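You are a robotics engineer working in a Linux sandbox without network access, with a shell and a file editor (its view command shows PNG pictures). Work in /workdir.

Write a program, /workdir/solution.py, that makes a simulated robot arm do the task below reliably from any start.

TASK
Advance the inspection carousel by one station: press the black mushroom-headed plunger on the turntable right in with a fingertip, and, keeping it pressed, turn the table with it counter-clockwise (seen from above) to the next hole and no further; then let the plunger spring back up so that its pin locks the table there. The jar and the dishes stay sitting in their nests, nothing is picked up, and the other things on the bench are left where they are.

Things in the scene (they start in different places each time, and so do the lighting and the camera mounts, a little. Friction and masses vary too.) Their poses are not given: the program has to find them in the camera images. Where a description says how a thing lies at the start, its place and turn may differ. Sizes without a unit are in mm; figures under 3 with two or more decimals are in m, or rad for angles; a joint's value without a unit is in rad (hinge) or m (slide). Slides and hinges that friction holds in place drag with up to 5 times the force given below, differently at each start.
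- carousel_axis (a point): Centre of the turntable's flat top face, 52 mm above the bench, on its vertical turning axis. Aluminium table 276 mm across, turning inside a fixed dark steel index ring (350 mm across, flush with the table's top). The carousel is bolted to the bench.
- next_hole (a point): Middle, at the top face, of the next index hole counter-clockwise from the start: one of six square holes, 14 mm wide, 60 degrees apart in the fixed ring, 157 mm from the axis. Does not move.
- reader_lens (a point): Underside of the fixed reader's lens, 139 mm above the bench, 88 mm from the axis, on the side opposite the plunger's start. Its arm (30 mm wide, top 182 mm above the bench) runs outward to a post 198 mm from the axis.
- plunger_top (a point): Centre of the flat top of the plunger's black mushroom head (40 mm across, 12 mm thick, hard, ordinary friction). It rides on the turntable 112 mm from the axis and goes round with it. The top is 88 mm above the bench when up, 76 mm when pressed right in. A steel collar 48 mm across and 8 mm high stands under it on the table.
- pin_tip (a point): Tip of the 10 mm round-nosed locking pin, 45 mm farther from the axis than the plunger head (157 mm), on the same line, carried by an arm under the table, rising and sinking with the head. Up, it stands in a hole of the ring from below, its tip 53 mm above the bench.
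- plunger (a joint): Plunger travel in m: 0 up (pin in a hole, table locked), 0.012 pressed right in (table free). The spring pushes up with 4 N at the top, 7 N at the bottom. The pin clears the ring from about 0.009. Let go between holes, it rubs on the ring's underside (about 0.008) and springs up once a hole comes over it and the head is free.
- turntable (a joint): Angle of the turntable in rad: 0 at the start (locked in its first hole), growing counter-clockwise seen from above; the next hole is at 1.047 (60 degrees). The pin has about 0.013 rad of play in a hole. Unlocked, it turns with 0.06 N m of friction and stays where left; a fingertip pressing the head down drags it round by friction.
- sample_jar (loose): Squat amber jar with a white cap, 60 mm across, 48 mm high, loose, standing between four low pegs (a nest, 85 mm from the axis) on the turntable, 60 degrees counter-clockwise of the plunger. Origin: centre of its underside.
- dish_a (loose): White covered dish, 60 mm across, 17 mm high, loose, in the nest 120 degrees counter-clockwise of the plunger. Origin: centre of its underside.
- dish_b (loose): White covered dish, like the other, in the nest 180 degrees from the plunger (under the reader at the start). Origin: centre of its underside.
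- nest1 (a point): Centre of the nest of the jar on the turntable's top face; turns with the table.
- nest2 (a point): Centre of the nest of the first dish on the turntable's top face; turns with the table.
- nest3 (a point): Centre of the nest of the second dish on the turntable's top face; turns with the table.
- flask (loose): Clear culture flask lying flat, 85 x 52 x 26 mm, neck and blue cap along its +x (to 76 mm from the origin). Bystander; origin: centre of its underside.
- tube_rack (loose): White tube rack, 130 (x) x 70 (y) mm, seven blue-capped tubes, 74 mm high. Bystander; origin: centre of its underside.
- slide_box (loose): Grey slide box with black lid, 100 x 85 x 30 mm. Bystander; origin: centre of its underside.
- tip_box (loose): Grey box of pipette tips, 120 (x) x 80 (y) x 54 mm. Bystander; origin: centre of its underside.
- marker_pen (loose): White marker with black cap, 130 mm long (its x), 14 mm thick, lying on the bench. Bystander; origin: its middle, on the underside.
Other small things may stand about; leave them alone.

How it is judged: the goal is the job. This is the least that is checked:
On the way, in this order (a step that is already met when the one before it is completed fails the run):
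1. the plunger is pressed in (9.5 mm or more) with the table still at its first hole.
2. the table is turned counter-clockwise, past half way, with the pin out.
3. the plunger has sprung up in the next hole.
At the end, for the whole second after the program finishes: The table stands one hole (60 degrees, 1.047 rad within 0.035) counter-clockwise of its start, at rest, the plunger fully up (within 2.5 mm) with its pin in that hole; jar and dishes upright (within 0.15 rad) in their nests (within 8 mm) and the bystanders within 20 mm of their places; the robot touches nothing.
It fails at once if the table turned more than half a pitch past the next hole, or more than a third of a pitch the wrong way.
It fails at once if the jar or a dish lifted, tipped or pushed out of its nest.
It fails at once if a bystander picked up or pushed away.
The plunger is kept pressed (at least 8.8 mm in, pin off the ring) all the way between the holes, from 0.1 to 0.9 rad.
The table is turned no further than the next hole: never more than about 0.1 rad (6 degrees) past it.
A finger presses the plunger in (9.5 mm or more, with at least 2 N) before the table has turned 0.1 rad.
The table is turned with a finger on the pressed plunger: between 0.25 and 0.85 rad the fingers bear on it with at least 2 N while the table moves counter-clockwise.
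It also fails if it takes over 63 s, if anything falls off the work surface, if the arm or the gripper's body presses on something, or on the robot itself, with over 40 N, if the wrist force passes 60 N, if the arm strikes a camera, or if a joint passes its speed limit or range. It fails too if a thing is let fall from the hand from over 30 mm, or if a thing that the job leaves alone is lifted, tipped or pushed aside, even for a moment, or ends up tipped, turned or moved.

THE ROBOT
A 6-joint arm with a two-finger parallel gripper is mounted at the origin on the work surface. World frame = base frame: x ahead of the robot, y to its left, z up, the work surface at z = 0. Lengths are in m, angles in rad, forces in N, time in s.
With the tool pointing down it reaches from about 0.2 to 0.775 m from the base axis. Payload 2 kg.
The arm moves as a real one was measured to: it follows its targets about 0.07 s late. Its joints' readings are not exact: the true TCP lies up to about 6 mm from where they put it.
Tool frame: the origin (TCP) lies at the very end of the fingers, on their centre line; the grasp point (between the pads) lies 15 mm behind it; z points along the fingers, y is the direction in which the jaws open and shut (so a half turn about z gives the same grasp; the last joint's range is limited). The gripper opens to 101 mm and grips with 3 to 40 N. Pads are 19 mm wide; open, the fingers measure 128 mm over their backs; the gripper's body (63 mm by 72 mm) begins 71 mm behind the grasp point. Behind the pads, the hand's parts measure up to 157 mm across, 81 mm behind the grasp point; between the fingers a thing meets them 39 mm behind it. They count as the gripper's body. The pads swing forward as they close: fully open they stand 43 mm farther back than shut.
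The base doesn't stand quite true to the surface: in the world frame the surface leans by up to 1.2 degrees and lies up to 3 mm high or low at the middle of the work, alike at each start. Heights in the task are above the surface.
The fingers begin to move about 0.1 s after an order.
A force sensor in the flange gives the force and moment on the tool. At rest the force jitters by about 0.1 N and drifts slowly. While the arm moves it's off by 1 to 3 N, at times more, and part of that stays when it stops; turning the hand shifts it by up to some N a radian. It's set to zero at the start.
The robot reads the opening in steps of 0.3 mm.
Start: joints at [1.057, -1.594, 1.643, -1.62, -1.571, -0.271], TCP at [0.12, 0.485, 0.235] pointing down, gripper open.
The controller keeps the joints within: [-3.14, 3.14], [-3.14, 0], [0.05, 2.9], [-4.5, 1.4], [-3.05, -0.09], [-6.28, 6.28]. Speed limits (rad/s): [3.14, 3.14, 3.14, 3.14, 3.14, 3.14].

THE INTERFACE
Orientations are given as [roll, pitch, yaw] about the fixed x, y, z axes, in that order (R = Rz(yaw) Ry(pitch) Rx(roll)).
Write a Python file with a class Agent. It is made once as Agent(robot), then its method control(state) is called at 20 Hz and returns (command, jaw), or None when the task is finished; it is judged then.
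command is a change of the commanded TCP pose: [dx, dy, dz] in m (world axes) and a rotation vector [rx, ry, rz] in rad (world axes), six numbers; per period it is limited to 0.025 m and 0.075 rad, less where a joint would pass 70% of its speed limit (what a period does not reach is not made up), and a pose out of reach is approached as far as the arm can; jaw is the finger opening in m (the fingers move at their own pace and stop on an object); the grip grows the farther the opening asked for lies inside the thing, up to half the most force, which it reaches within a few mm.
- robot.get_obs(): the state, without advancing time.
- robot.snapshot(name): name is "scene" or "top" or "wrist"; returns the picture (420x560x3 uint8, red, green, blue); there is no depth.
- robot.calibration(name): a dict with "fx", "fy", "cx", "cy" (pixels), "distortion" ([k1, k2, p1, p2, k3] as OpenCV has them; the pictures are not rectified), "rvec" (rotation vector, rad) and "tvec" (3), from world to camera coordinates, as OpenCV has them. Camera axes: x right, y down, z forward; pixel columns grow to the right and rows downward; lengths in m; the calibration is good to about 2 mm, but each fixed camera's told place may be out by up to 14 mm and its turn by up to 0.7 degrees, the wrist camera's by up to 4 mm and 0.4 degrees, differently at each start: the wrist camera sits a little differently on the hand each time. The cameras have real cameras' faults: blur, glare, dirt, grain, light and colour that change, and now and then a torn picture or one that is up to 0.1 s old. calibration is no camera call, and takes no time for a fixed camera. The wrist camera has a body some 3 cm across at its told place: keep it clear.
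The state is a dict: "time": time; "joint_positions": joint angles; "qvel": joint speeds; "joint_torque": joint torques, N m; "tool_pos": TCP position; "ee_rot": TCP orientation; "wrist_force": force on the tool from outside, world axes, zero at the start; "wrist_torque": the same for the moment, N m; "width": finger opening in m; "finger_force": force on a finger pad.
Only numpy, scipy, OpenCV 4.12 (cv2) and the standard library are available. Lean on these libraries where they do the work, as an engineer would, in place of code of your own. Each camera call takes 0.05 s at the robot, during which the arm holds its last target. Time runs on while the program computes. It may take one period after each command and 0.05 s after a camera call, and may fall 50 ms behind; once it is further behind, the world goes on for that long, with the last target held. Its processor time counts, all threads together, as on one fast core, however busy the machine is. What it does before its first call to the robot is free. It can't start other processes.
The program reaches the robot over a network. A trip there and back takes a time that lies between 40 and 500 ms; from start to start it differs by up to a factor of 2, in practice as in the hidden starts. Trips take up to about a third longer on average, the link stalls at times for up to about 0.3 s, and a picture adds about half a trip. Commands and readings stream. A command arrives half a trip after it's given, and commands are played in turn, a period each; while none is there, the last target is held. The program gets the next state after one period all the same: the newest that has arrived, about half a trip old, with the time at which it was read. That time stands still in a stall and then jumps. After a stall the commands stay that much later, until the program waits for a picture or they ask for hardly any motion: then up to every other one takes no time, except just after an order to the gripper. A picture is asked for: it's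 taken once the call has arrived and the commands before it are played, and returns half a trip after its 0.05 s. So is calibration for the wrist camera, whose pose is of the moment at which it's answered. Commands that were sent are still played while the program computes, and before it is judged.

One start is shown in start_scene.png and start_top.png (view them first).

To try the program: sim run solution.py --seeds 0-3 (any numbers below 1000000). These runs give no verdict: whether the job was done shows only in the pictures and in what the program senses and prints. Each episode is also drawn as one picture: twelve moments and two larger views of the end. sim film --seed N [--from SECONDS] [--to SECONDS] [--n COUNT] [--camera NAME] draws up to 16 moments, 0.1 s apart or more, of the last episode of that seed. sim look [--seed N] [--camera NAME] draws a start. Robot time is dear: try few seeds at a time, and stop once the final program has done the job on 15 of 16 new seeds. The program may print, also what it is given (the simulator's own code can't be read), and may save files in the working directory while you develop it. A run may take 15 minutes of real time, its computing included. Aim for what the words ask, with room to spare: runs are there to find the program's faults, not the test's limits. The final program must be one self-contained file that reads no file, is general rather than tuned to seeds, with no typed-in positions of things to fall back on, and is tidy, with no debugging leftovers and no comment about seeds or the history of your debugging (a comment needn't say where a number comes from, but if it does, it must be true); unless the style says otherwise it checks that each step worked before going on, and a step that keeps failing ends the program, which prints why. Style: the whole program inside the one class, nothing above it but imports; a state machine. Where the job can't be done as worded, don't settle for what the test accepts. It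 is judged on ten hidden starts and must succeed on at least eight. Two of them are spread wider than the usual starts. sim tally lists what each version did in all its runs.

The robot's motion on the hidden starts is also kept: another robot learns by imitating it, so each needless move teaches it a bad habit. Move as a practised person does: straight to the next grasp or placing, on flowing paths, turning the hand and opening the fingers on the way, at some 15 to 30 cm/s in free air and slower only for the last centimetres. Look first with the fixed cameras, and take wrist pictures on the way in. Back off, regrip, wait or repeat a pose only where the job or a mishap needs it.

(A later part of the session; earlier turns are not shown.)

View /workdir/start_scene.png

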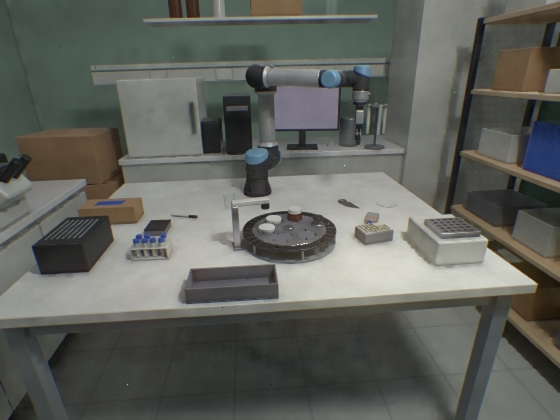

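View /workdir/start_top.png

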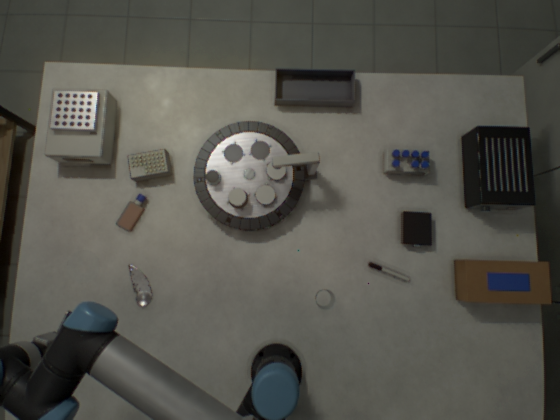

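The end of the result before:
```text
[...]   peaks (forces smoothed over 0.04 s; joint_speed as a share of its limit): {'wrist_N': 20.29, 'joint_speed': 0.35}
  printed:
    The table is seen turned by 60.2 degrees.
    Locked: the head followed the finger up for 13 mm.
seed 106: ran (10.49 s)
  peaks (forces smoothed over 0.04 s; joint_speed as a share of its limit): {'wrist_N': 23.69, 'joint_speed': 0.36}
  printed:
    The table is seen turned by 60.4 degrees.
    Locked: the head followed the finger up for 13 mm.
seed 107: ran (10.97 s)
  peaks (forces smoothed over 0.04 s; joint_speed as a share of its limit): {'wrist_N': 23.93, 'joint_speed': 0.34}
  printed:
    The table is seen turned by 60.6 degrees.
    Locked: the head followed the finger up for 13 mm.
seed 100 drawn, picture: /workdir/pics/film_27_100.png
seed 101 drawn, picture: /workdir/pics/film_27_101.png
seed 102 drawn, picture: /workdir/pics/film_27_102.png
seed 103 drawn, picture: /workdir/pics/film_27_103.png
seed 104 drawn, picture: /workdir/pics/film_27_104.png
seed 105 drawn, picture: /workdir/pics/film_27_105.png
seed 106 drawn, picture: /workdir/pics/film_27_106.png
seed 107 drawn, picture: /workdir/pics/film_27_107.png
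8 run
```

```bash
cd /workdir; sim run solution.py --seeds 108-115 | grep -v drawn; sim tally; sim film --seed 104 --from 4.5 --to 10 --n 12 --camera wrist; python3 -c "
import cv2,numpy as np,glob
T=[]
for s in range(100,116):
    im=cv2.imread(sorted(glob.glob(f'pics/film_2[789]_{s}.png'))[0]); T.append(cv2.resize(im[675:,:600],(480,360),interpolation=cv2.INTER_AREA))
cv2.imwrite('m.png',np.vstack([np.hstack(T[i:i+4]) for i in range(0,16,4)]))"; ls -t pics | head -3
```

View /workdir/m.png

View /workdir/pics/film_27_104.png

```text
seed 108: ran (11.79 s)
  peaks (forces smoothed over 0.04 s; joint_speed as a share of its limit): {'wrist_N': 21.87, 'joint_speed': 0.36}
  printed:
    The table is seen turned by 60.4 degrees.
    Locked: the head followed the finger up for 13 mm.
seed 109: ran (10.42 s)
  peaks (forces smoothed over 0.04 s; joint_speed as a share of its limit): {'wrist_N': 24.51, 'joint_speed': 0.35}
  printed:
    The table is seen turned by 60.2 degrees.
    Locked: the head followed the finger up for 13 mm.
seed 110: ran (10.42 s)
  peaks (forces smoothed over 0.04 s; joint_speed as a share of its limit): {'wrist_N': 22.89, 'joint_speed': 0.35}
  printed:
    The table is seen turned by 60.5 degrees.
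    Locked: the head followed the finger up for 13 mm.
seed 111: ran (11.59 s)
  peaks (forces smoothed over 0.04 s; joint_speed as a share of its limit): {'wrist_N': 24.37, 'joint_speed': 0.36}
  printed:
    The table is seen turned by 60.2 degrees.
    Locked: the head followed the finger up for 13 mm.
seed 112: ran (9.99 s)
  peaks (forces smoothed over 0.04 s; joint_speed as a share of its limit): {'wrist_N': 23.17, 'joint_speed': 0.33}
  printed:
    The table is seen turned by 60.3 degrees.
    Locked: the head followed the finger up for 13 mm.
seed 113: ran (11.85 s)
  peaks (forces smoothed over 0.04 s; joint_speed as a share of its limit): {'wrist_N': 22.87, 'joint_speed': 0.35}
  printed:
    The table is seen turned by 60.2 degrees.
    Locked: the head followed the finger up for 16 mm.
seed 114: ran (12.61 s, 0.05 s of it while the program computed)
  peaks (forces smoothed over 0.04 s; joint_speed as a share of its limit): {'wrist_N': 18.74, 'joint_speed': 0.32}
  printed:
    The table is seen turned by 60.1 degrees.
    Locked: the head followed the finger up for 13 mm.
seed 115: ran (10.72 s, 0.05 s of it while the program computed)
  peaks (forces smoothed over 0.04 s; joint_speed as a share of its limit): {'wrist_N': 19.03, 'joint_speed': 0.35}
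  printed:
    The table is seen turned by 60.7 degrees.
    Locked: the head followed the finger up for 12 mm.
8 run
version 1, probe.py: 1 runs, on seeds 1; peak wrist force 1 N, highest fall 0 mm, largest shift of a thing to be left alone 0 mm
version 2, probe2.py: 4 runs, on seeds 1-4; peak wrist force 2 N, highest fall 0 mm, largest shift of a thing to be left alone 0 mm
version 3, probe3.py: 2 runs, on seeds 1,3; peak wrist force 54 N, highest fall 0 mm, largest shift of a thing to be left alone 0 mm
version 4, dbg.py: 4 runs, on seeds 0-3; peak wrist force 23 N, highest fall 0 mm, largest shift of a thing to be left alone 0 mm
version 5, dbg.py: 6 runs, on seeds 0,4-5,7,11,15; peak wrist force 24 N, highest fall 0 mm, largest shift of a thing to be left alone 0 mm
version 6, f1.py: 1 runs, on seeds 17; peak wrist force 23 N, highest fall 0 mm, largest shift of a thing to be left alone 0 mm
version 7, f2.py: 1 runs, on seeds 8; peak wrist force 24 N, highest fall 0 mm, largest shift of a thing to be left alone 0 mm
version 8, solution.py as it stands: 16 runs, on seeds 100-115; peak wrist force 27 N, highest fall 0 mm, largest shift of a thing to be left alone 0 mm
picture: /workdir/pics/part_0_104.png
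part_0_104.png
film_35_115.png
film_35_114.png
Traceback (most recent call last):
  File "<string>", line 5, in <module>
    im=cv2.imread(sorted(glob.glob(f'pics/film_2[789]_{s}.png'))[0]); T.append(cv2.resize(im[675:,:600],(480,360),interpolation=cv2.INTER_AREA))
                  ~~~~~~~~~~~~~~~~~~~~~~~~~~~~~~~~~~~~~~~~~~~~~~^^^
IndexError: list index out of range
```

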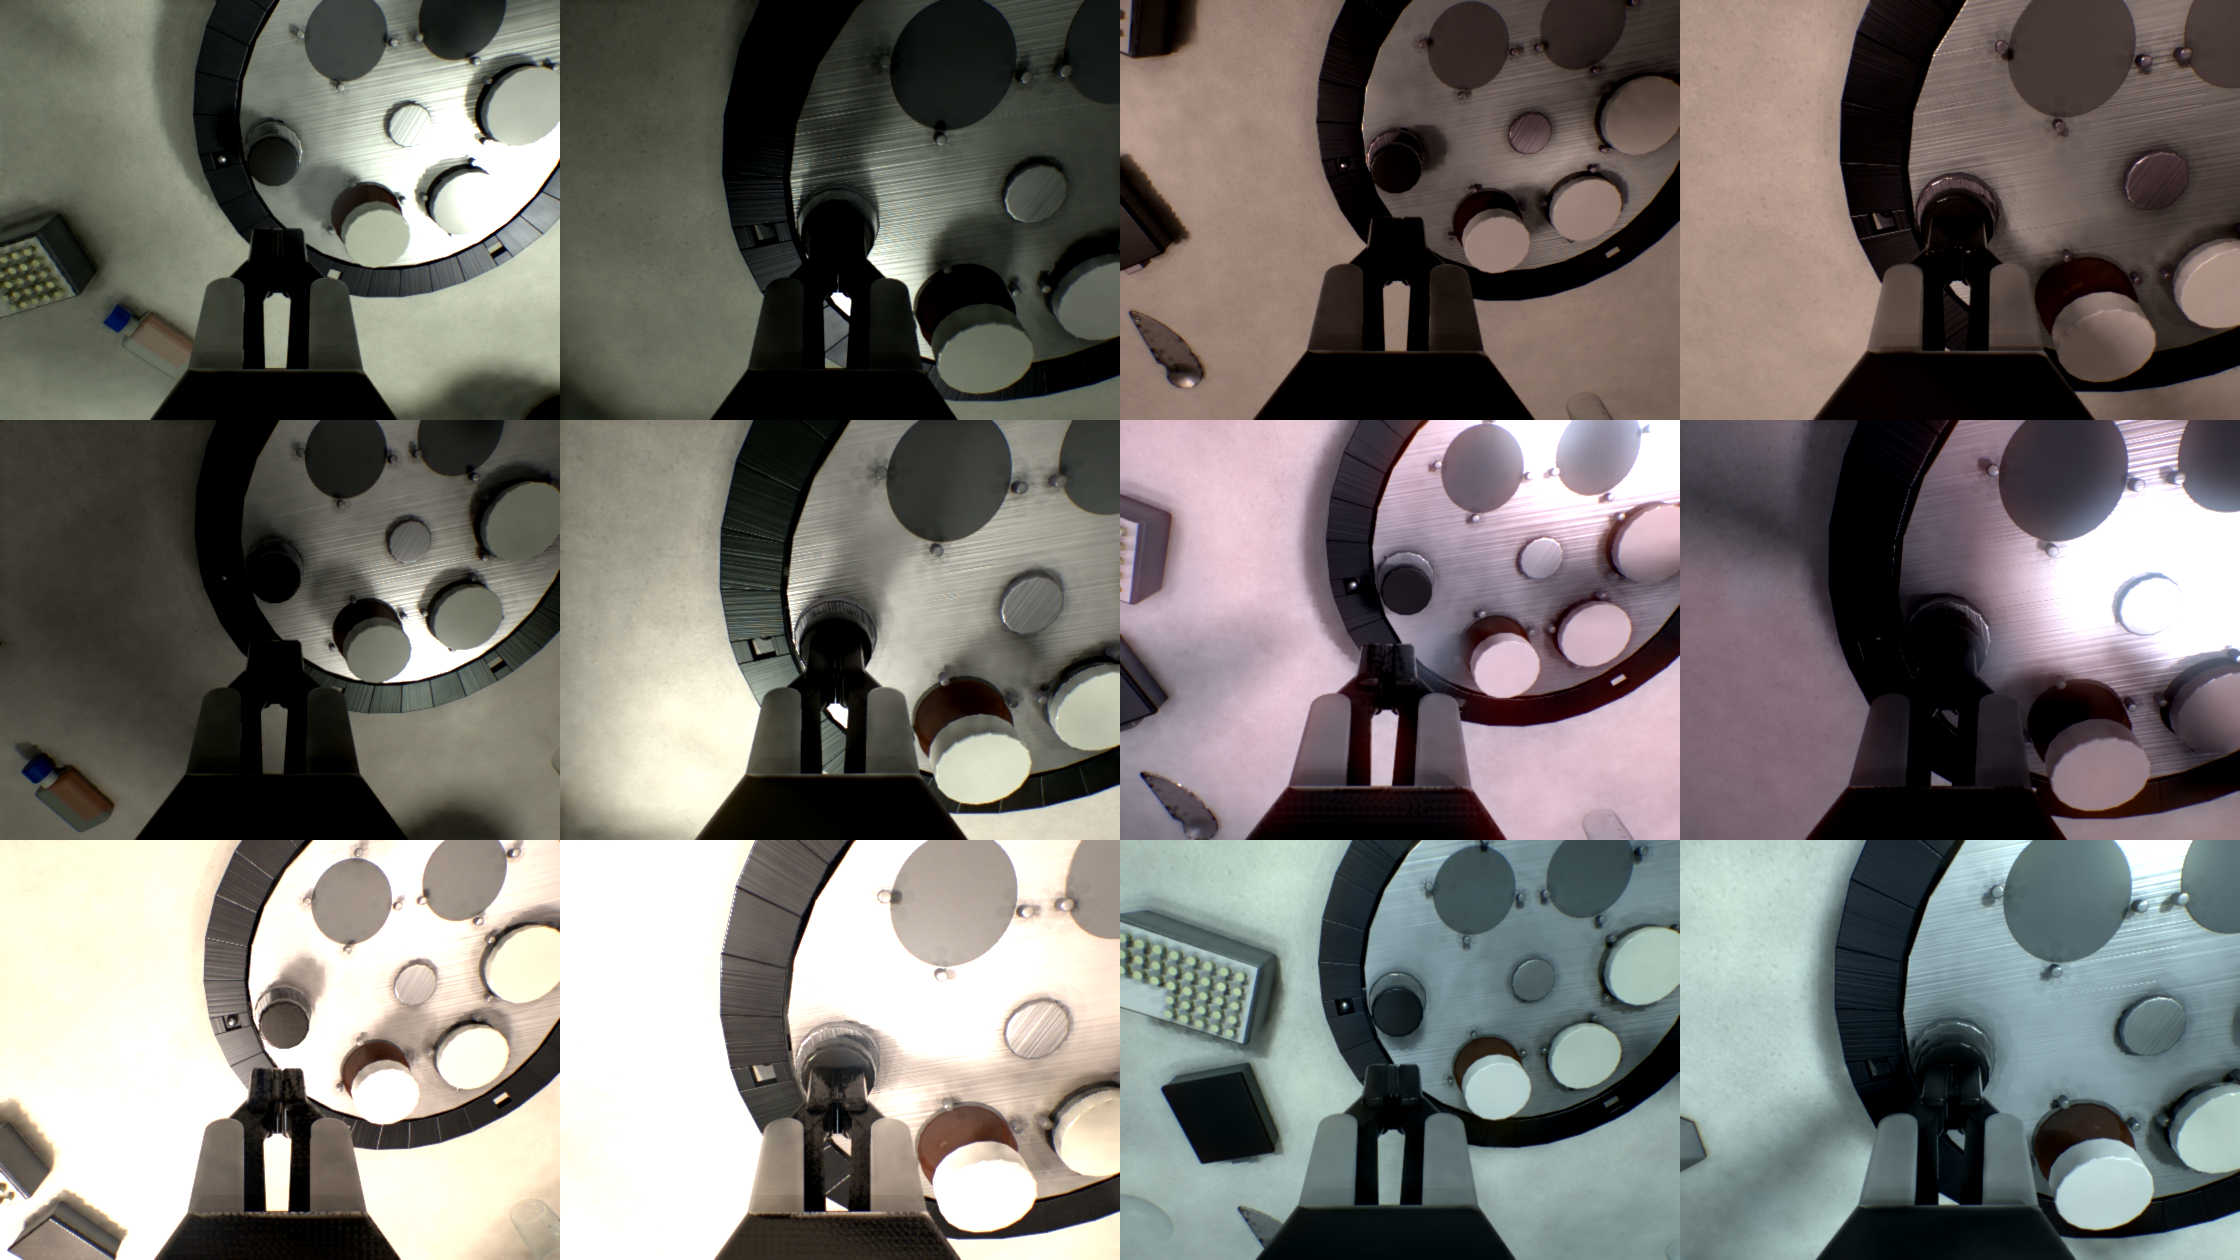

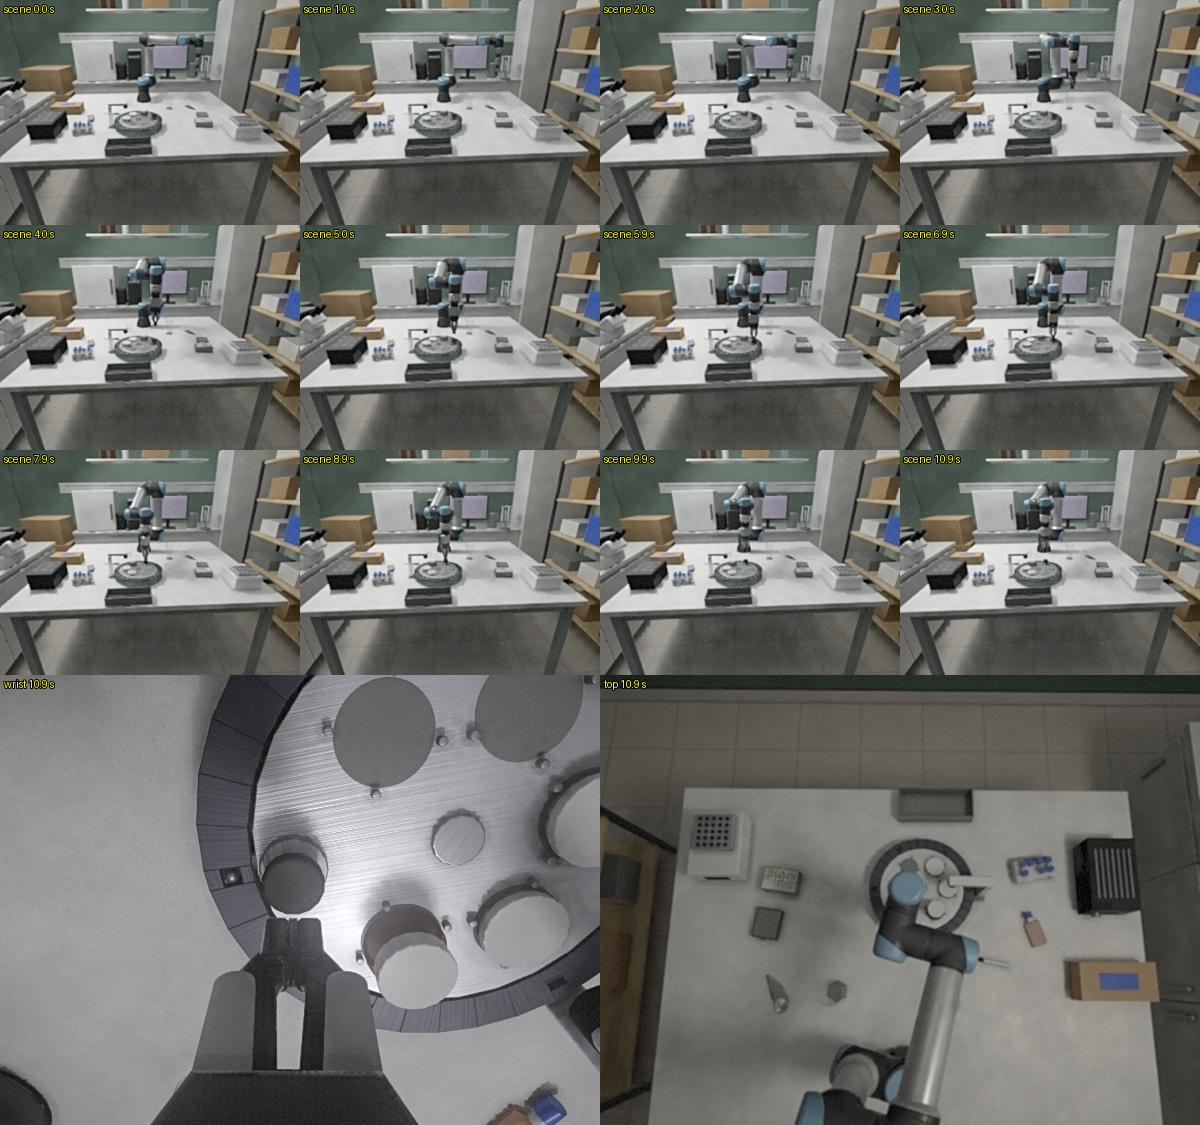

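```bash
cd /workdir; python3 -c "
import cv2,numpy as np,glob
T=[]
for s in range(100,116):
    im=cv2.imread(glob.glob(f'pics/film_*_{s}.png')[0]); T.append(im[675:1065,150:600])
cv2.imwrite('m.png',np.vstack([np.hstack(T[i:i+4]) for i in range(0,16,4)]))"; sed -n '286,$p' solution.py; grep -n "dbg\|seed" solution.py; awk 'length>120' solution.py
```

View /workdir/m.png

View /workdir/pics/part_0_104.png

```text
    def plan_lift(self):
        """Straight up: slowly while the head follows the finger, then briskly clear of it."""
        slow = round((self.TRAVEL + self.preload) / self.TOUCH_SPEED / self.PERIOD)
        heights = self.pos[2] + self.TOUCH_SPEED * self.PERIOD * np.arange(1, slow + 1)
        u = np.linspace(0, 1, 13)[1:]
        rest = self.over_head(self.CLEAR_RISE)[2] - heights[-1]
        brisk = heights[-1] + rest * self.ease(u) + self.TOUCH_SPEED * self.PERIOD * len(u) * u * (1 - u) ** 2
        self.path.extend((np.r_[self.pos[:2], z], self.yaw) for z in np.r_[heights, brisk])
        self.settle()

    def settle(self):
        """Let the arm catch up with the path's end before a picture."""
        self.path.extend([self.path[-1]] * 2)

    def progress(self, cruise, ramp):
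        """Share of a move done after each period; it would take cruise seconds at full speed."""
        ramp = min(ramp, 0.2 + cruise)
        duration = max(cruise, ramp) + ramp
        t = np.linspace(0, duration, round(duration / self.PERIOD) + 1)[1:-1]
        speed = self.ease(np.minimum(t, duration - t) / ramp)
        return np.cumsum(speed) / speed.sum()

    @staticmethod
    def ease(u):
        u = np.clip(u, 0, 1)
        return u * u * (3 - 2 * u)

    @staticmethod
    def wrap(angle):
        return (angle + np.pi) % (2 * np.pi) - np.pi

    @staticmethod
    def polar(radius, angle, height=0.0):
        return np.stack(np.broadcast_arrays(radius * np.cos(angle), radius * np.sin(angle), height), -1)

    @staticmethod
    def on_table(pose, points):
        """World positions of points given in the table's frame (x towards the plunger)."""
        turn = Rotation.from_rotvec([pose[4], pose[5], 0]) * Rotation.from_rotvec([0, 0, pose[3]])
        return turn.apply(points) + pose[:3]

    # Cameras

    @staticmethod
    def camera(calib):
        """A calibration as a pose (camera to world) and a lens."""
        rot = Rotation.from_rotvec(calib["rvec"]).as_matrix().T
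        matrix = np.array([[calib["fx"], 0, calib["cx"]], [0, calib["fy"], calib["cy"]], [0, 0, 1]])
        return {"rot": rot, "pos": -rot @ np.asarray(calib["tvec"]), "matrix": matrix,
                "distortion": np.asarray(calib["distortion"], float)}

    @staticmethod
    def project(cam, points):
        local = ((points - cam["pos"]) @ cam["rot"]).reshape(-1, 3)
        pixels = cv2.projectPoints(local, np.zeros(3), np.zeros(3), cam["matrix"], cam["distortion"])[0]
        return pixels.reshape(points.shape[:-1] + (2,))

    @staticmethod
    def grey(picture):
        """Smoothed brightness, lifted off zero so that it can be divided by."""
        return cv2.GaussianBlur(cv2.cvtColor(picture, cv2.COLOR_RGB2GRAY).astype(np.float32), (0, 0), 0.8) + 4

    @staticmethod
    def sample(grey, pixels):
        """Brightness at a 2-D array of pixels; NaN outside the picture."""
        return cv2.remap(grey, pixels.astype(np.float32), None, cv2.INTER_LINEAR,
                         borderMode=cv2.BORDER_CONSTANT, borderValue=np.nan)

    def wrist_picture(self):
        """A picture from the resting arm, and the camera that took it."""
        grey = self.grey(self.robot.snapshot("wrist"))
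        self.read(self.robot.get_obs())
        return grey, dict(self.mount, pos=self.tool_pos + self.tool_rot @ self.mount["pos"],
                          rot=self.tool_rot @ self.mount["rot"])

    def behind_hand(self, points):
        """Which world points the shut hand hides from the wrist camera."""
        eye = self.mount["pos"]
        rays = (points - self.tool_pos) @ self.tool_rot - eye
        reach = (self.PAD_HALF - eye[0]) / np.minimum(rays[..., 0], -1e-6)
        side, ahead = eye[1] + reach * rays[..., 1], eye[2] + reach * rays[..., 2]
        return (ahead < 0.004) & (np.abs(side) < 0.016 - 0.5 * ahead)

    # Finding things

    def find_ring(self, grey, cam, middle, span, step, hidden=None):
        """Centre of the dark ring within span of middle, and how well it matches (0 to 1)."""
        margin = int(self.RING_R / step) + 4
        count = int(span / step) + margin
        ticks = np.arange(-count, count + 1) * step
        x, y = np.meshgrid(middle[0] + ticks, middle[1] + ticks, indexing="ij")
        plane = np.dstack([x, y, np.full_like(x, self.TABLE_Z)])
        sparse = self.project(cam, plane[::2, ::2]).astype(np.float32)
        rows, cols = np.indices(x.shape, np.float32) / 2
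        plan = np.sqrt(self.sample(grey, cv2.remap(sparse, cols, rows, cv2.INTER_LINEAR)))
        if hidden:
            plan[hidden(plane)] = np.nan
        slope = np.nan_to_num(np.gradient(plan))
        slope /= np.hypot(*slope) + 0.3
        offset = np.mgrid[-margin:margin + 1, -margin:margin + 1] * step
        radius = np.hypot(*offset) + 1e-9
        band = np.exp(-((radius - self.RING_R) / step) ** 2) - np.exp(-((radius - self.TABLE_R) / step) ** 2)
        kernel = offset / radius * band / np.abs(band).sum()
        score = sum(cv2.matchTemplate(s.astype(np.float32), k.astype(np.float32), cv2.TM_CCORR)
                    for s, k in zip(slope, kernel))
        i, j = np.unravel_index(score.argmax(), score.shape)
        return plane[i + margin, j + margin], score[i, j]

    def find_plunger(self, grey, cam, axis):
        """Bearing of the plunger from the axis, and the lead of its score over any other bearing."""
        bearings = np.radians(np.arange(360.0))

        def patch(orbit, station, rise, radius):
            centres = axis + self.polar(orbit, bearings + station * self.PITCH, rise)
            spots = np.vstack([np.zeros(3), self.polar(radius, np.arange(8) * np.pi / 4)])
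            return np.log(self.sample(grey, self.project(cam, centres[:, None] + spots))).mean(1) / 2

        bright = (patch(self.NEST_ORBIT, 1, self.JAR_RISE, 0.02) + patch(self.NEST_ORBIT, 2, self.DISH_RISE, 0.02)
                  + patch(0.156, 3, self.READER_RISE, 0.008))
        dark = (2 * patch(self.HEAD_ORBIT, 0, self.HEAD_RISE, 0.015)
                + patch(self.NEST_ORBIT, 4, 0, 0.02) / 2 + patch(self.NEST_ORBIT, 5, 0, 0.02) / 2)
        score = np.nan_to_num(bright - dark)
        best = score.argmax()
        others = np.abs(self.wrap(bearings - bearings[best])) > 0.45
        return bearings[best], score[best] - score[others].max()

    def find_edges(self, grey, pixels, across, polarity, reach):
        """The strongest edge within reach of each pixel along across, and its weight (0 if there is none)."""
        steps = np.arange(-reach - 1, reach + 1.01, 0.5)
        profile = self.sample(grey, pixels[:, None] + steps[:, None] * across[:, None])
        slope = np.nan_to_num((profile[:, 2:] - profile[:, :-2]) / np.sqrt(profile.mean(1, keepdims=True)))
        slope = np.where(polarity[:, None] == 0, np.abs(slope), slope * polarity[:, None])
        peak = slope[:, 1:-1].argmax(1) + 1
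        before, top, after = (slope[np.arange(len(peak)), peak + k] for k in (-1, 0, 1))
        found = (top > 0.12) & (top >= before) & (top >= after)
        shift = steps[peak + 1] + 0.25 * (before - after) / np.minimum(before - 2 * top + after, -1e-6)
        return pixels + (found * shift)[:, None] * across, found * np.minimum(top / 0.5, 1)

    def fit_outline(self, grey, cam, place, outline, guess, spread, reaches):
        """Parameters that lay an outline on the picture's edges, and which of its points then match.

        outline holds points, tangents, normals and polarities (the sign of the change of brightness
        along the normal, 0 for either). place(parameters, points) carries them to the frame in which
        cam is given. spread is the uncertainty of guess; reaches are the search widths in pixels.
        """
        points, tangents, normals, polarity = outline
        params = guess

        def view(p, offset=0.0):
            return self.project(cam, place(p, points + offset))

        def miss(p):
            return ((view(p) - edges) * across).sum(1)

        def residuals(scaled):
            return np.r_[weight * miss(guess + scaled * spread), scaled]

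        for reach in reaches:
            pixels = view(params)
            across = (view(params, 1e-3 * tangents) - pixels)[:, ::-1] * [1, -1]
            side = np.sign((across * (view(params, 1e-3 * normals) - pixels)).sum(1))
            across *= (side / np.linalg.norm(across, axis=1))[:, None]
            edges, strength = self.find_edges(grey, pixels, across, polarity, reach)
            for _ in range(3):
                weight = strength / np.hypot(1, miss(params) / max(0.7, reach / 4))
                params = guess + spread * least_squares(residuals, (params - guess) / spread, max_nfev=3).x
        return params, (strength > 0) & (np.abs(miss(params)) < 1.5)

    def calibrate_mount(self):
        """The wrist camera in the tool frame, corrected by the outline of the open fingers if that is clear."""
        world = self.camera(self.robot.calibration("wrist"))
        told = dict(world, pos=(world["pos"] - self.tool_pos) @ self.tool_rot, rot=self.tool_rot.T @ world["rot"])
        x = self.PAD_HALF
        inner, outer = self.width / 2, self.width / 2 + self.PAD_THICK
        finger = np.array([[(x, inner + 0.005, 0), (x, outer - 0.003, 0), (0, 0, 1)],    # start, end, normal
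                           [(x - 0.002, inner, 0), (0.002 - x, inner, 0), (0, -1, 0)],
                           [(-x, inner, -0.002), (-x, inner, -0.016), (0, -1, 0)],
                           [(x, outer, -0.005), (x, outer, -0.024), (0, 1, 0)]])
        start, end, normals = np.repeat(np.concatenate([finger, finger * [1, -1, 1]]), 10, axis=0).swapaxes(0, 1)
        points = self.PAD_END + start + (end - start) * np.tile(np.linspace(0, 1, 10), 8)[:, None]
        tangents = (end - start) / np.linalg.norm(end - start, axis=1, keepdims=True)
        outline = points, tangents, normals, np.ones(len(points))

        def place(p, pts):
            return Rotation.from_rotvec(p[3:]).apply(pts - told["pos"] - p[:3], inverse=True) + told["pos"]

        for _ in range(self.TRIES):
            grey = self.grey(self.robot.snapshot("wrist"))
            p, matched = self.fit_outline(grey, told, place, outline, np.zeros(6), np.full(6, 0.003), (16, 6, 3))
            if matched.mean() > 0.7 and np.abs(p[:3]).max() < 0.007:
                return dict(told, pos=told["pos"] + p[:3], rot=Rotation.from_rotvec(p[3:]).as_matrix() @ told["rot"])
        print("The fingers' outline is unclear; using the wrist camera's calibration as given.")
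        return told

    def fit_carousel(self, grey, cam, guess, with_head, second_look=False):
        """The carousel's pose from its rims and empty nests in a wrist picture; None if too little matches.

        A first look is strict, to reject a torn picture. A second one puts up with lasting glare or
        dirt, and searches farther for the table's angle.
        """
        def arc(centre, radius, polarity, count, start=0.0, end=2 * np.pi):
            return [(*centre, radius, polarity, a) for a in np.linspace(start, end, count, endpoint=False)]

        rows = arc((0, 0, 0), self.RING_R, 1, 120) + arc((0, 0, 0), self.TABLE_R, -1, 120)
        for station in (4, 5):
            rows += arc(self.polar(self.NEST_ORBIT, station * self.PITCH), self.NEST_R, 0, 60)
        if with_head:
            # Only on the side away from the camera is the head's top edge its silhouette.
            rows += arc((self.HEAD_ORBIT, 0, self.HEAD_RISE), self.HEAD_R, 1, 20, 0.0, np.pi)
        rows = np.array(rows)
        points = rows[:, :3] + self.polar(rows[:, 3], rows[:, 5])
        seen = ~self.behind_hand(self.on_table(guess, points))
        radius, polarity, angle = rows[seen, 3:].T
        outline = points[seen], self.polar(1, angle + np.pi / 2), self.polar(1, angle), polarity
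        spread = np.array([0.005, 0.005, 0.008, 0.05, 0.015, 0.015])
        rim_share, turns = (0.35, (0.0, -0.15, 0.15, -0.3, 0.3)) if second_look else (0.65, (0.0,))
        for turn in turns:
            pose, matched = self.fit_outline(grey, cam, self.on_table, outline, guess + [0, 0, 0, turn, 0, 0],
                                             spread, (14, 7, 3, 2))
            pixels = self.project(cam, self.on_table(pose, outline[0]))
            in_view = np.isfinite(self.sample(grey, pixels[None])[0])
            rims, nests = in_view & (radius > self.NEST_R), in_view & (radius == self.NEST_R)
            if matched[rims].sum() > rim_share * rims.sum() and matched[nests].sum() > max(0.45 * nests.sum(), 30):
                return pose
        return None
```

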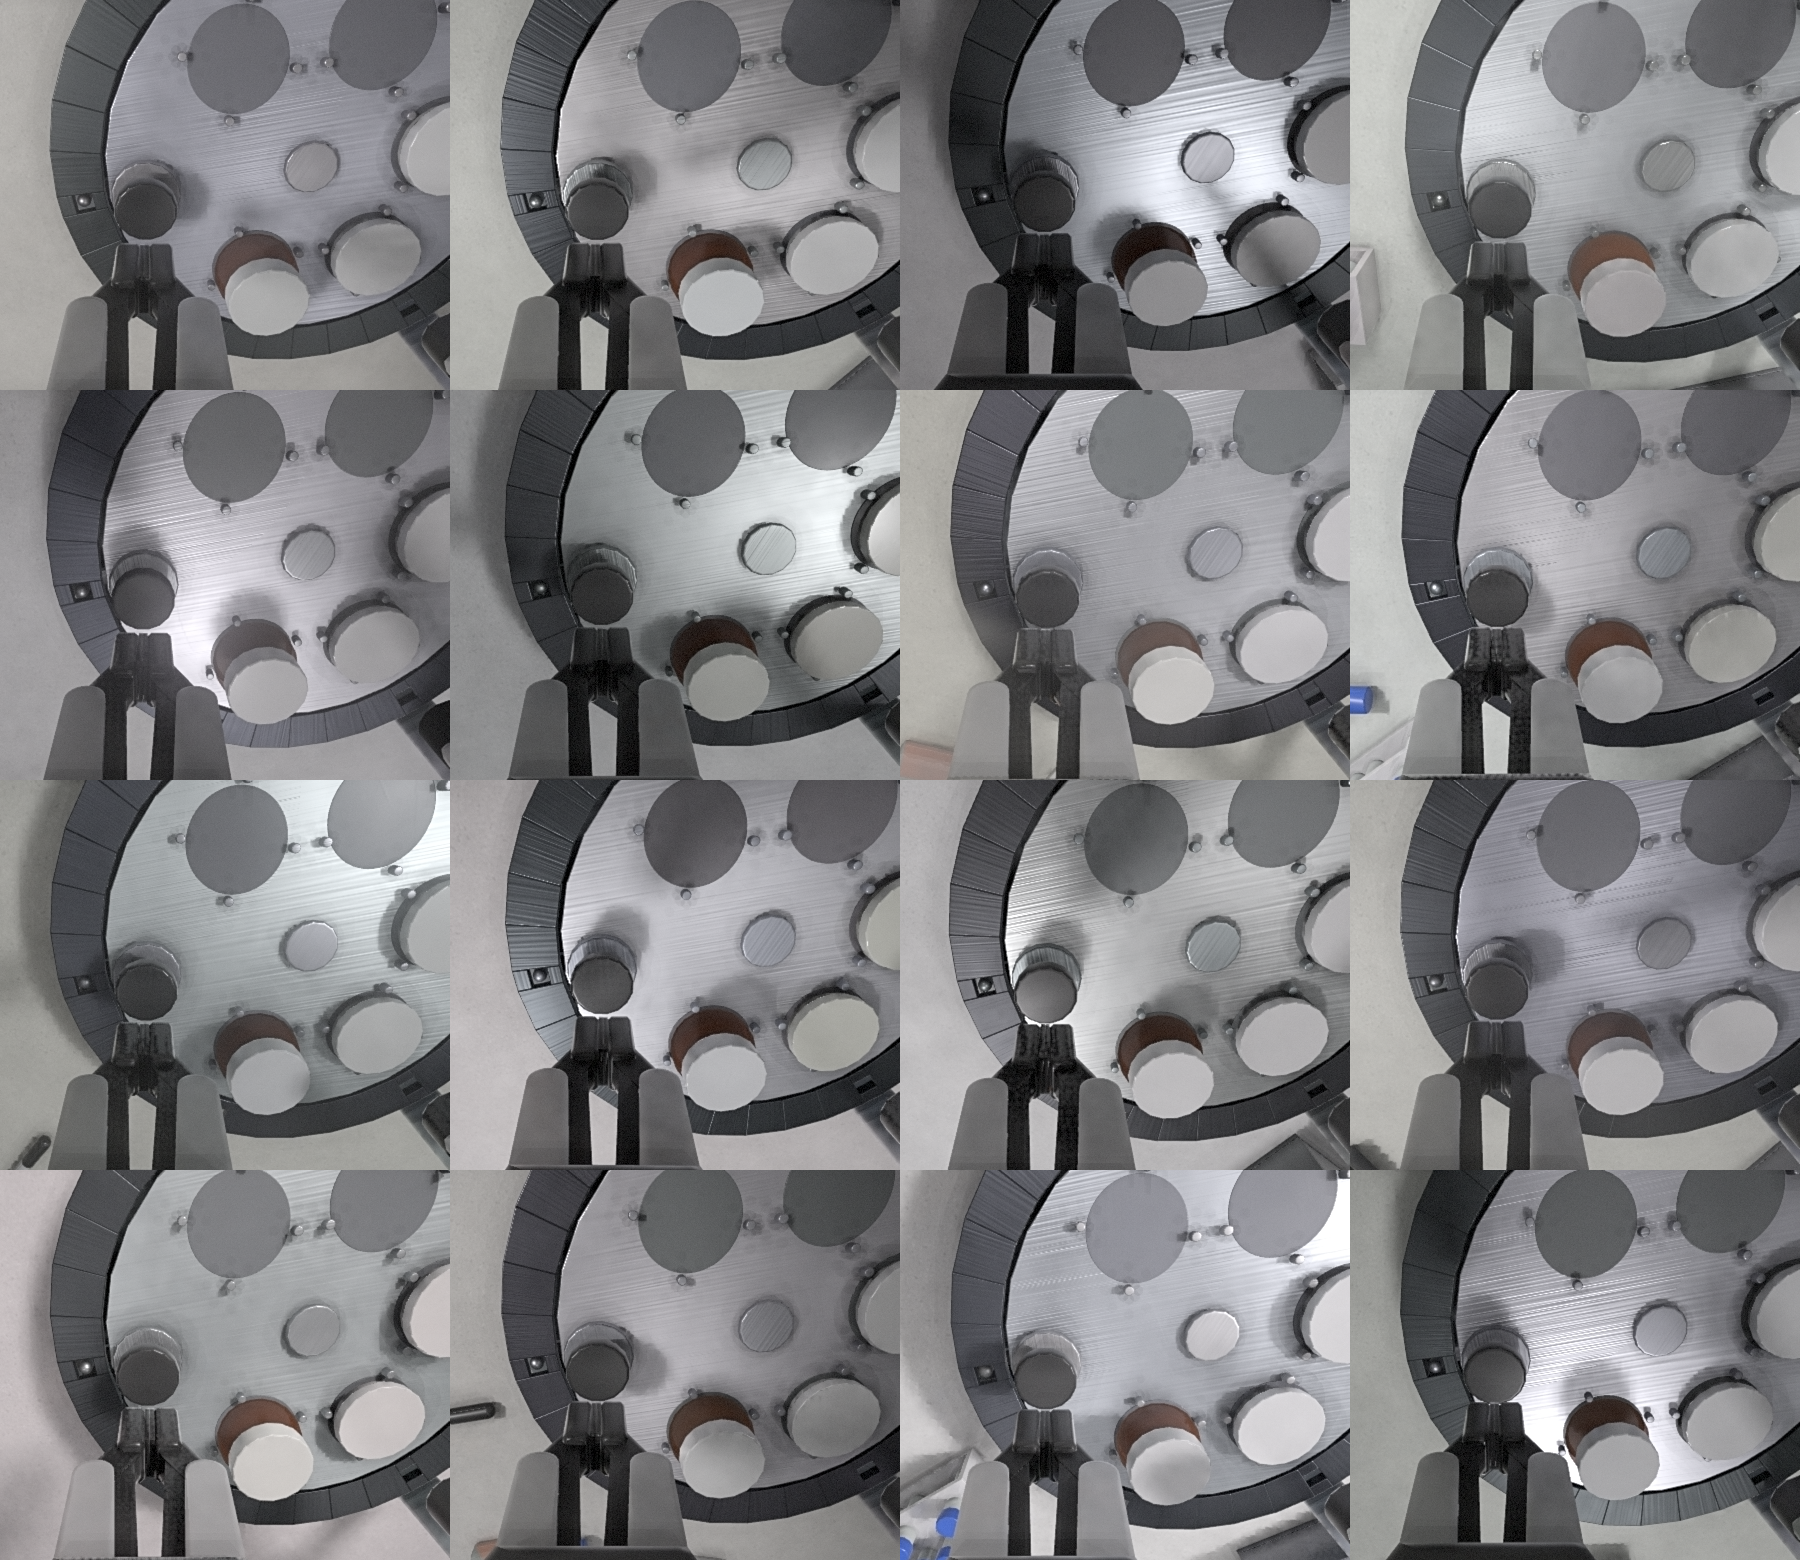

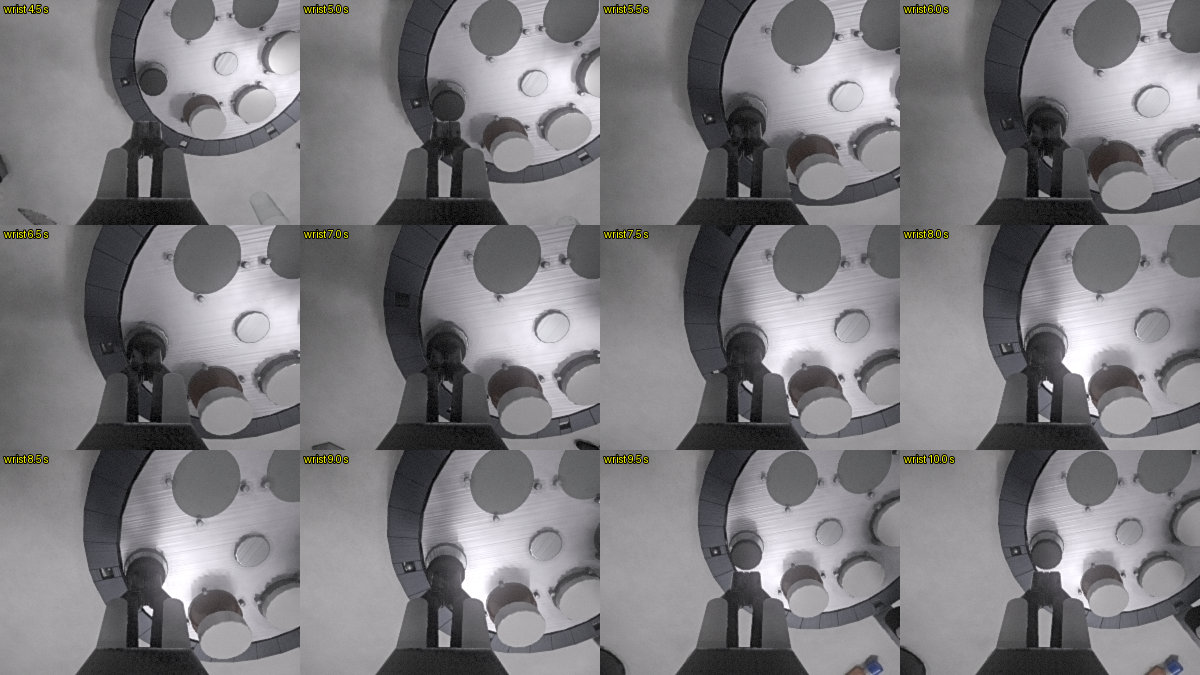

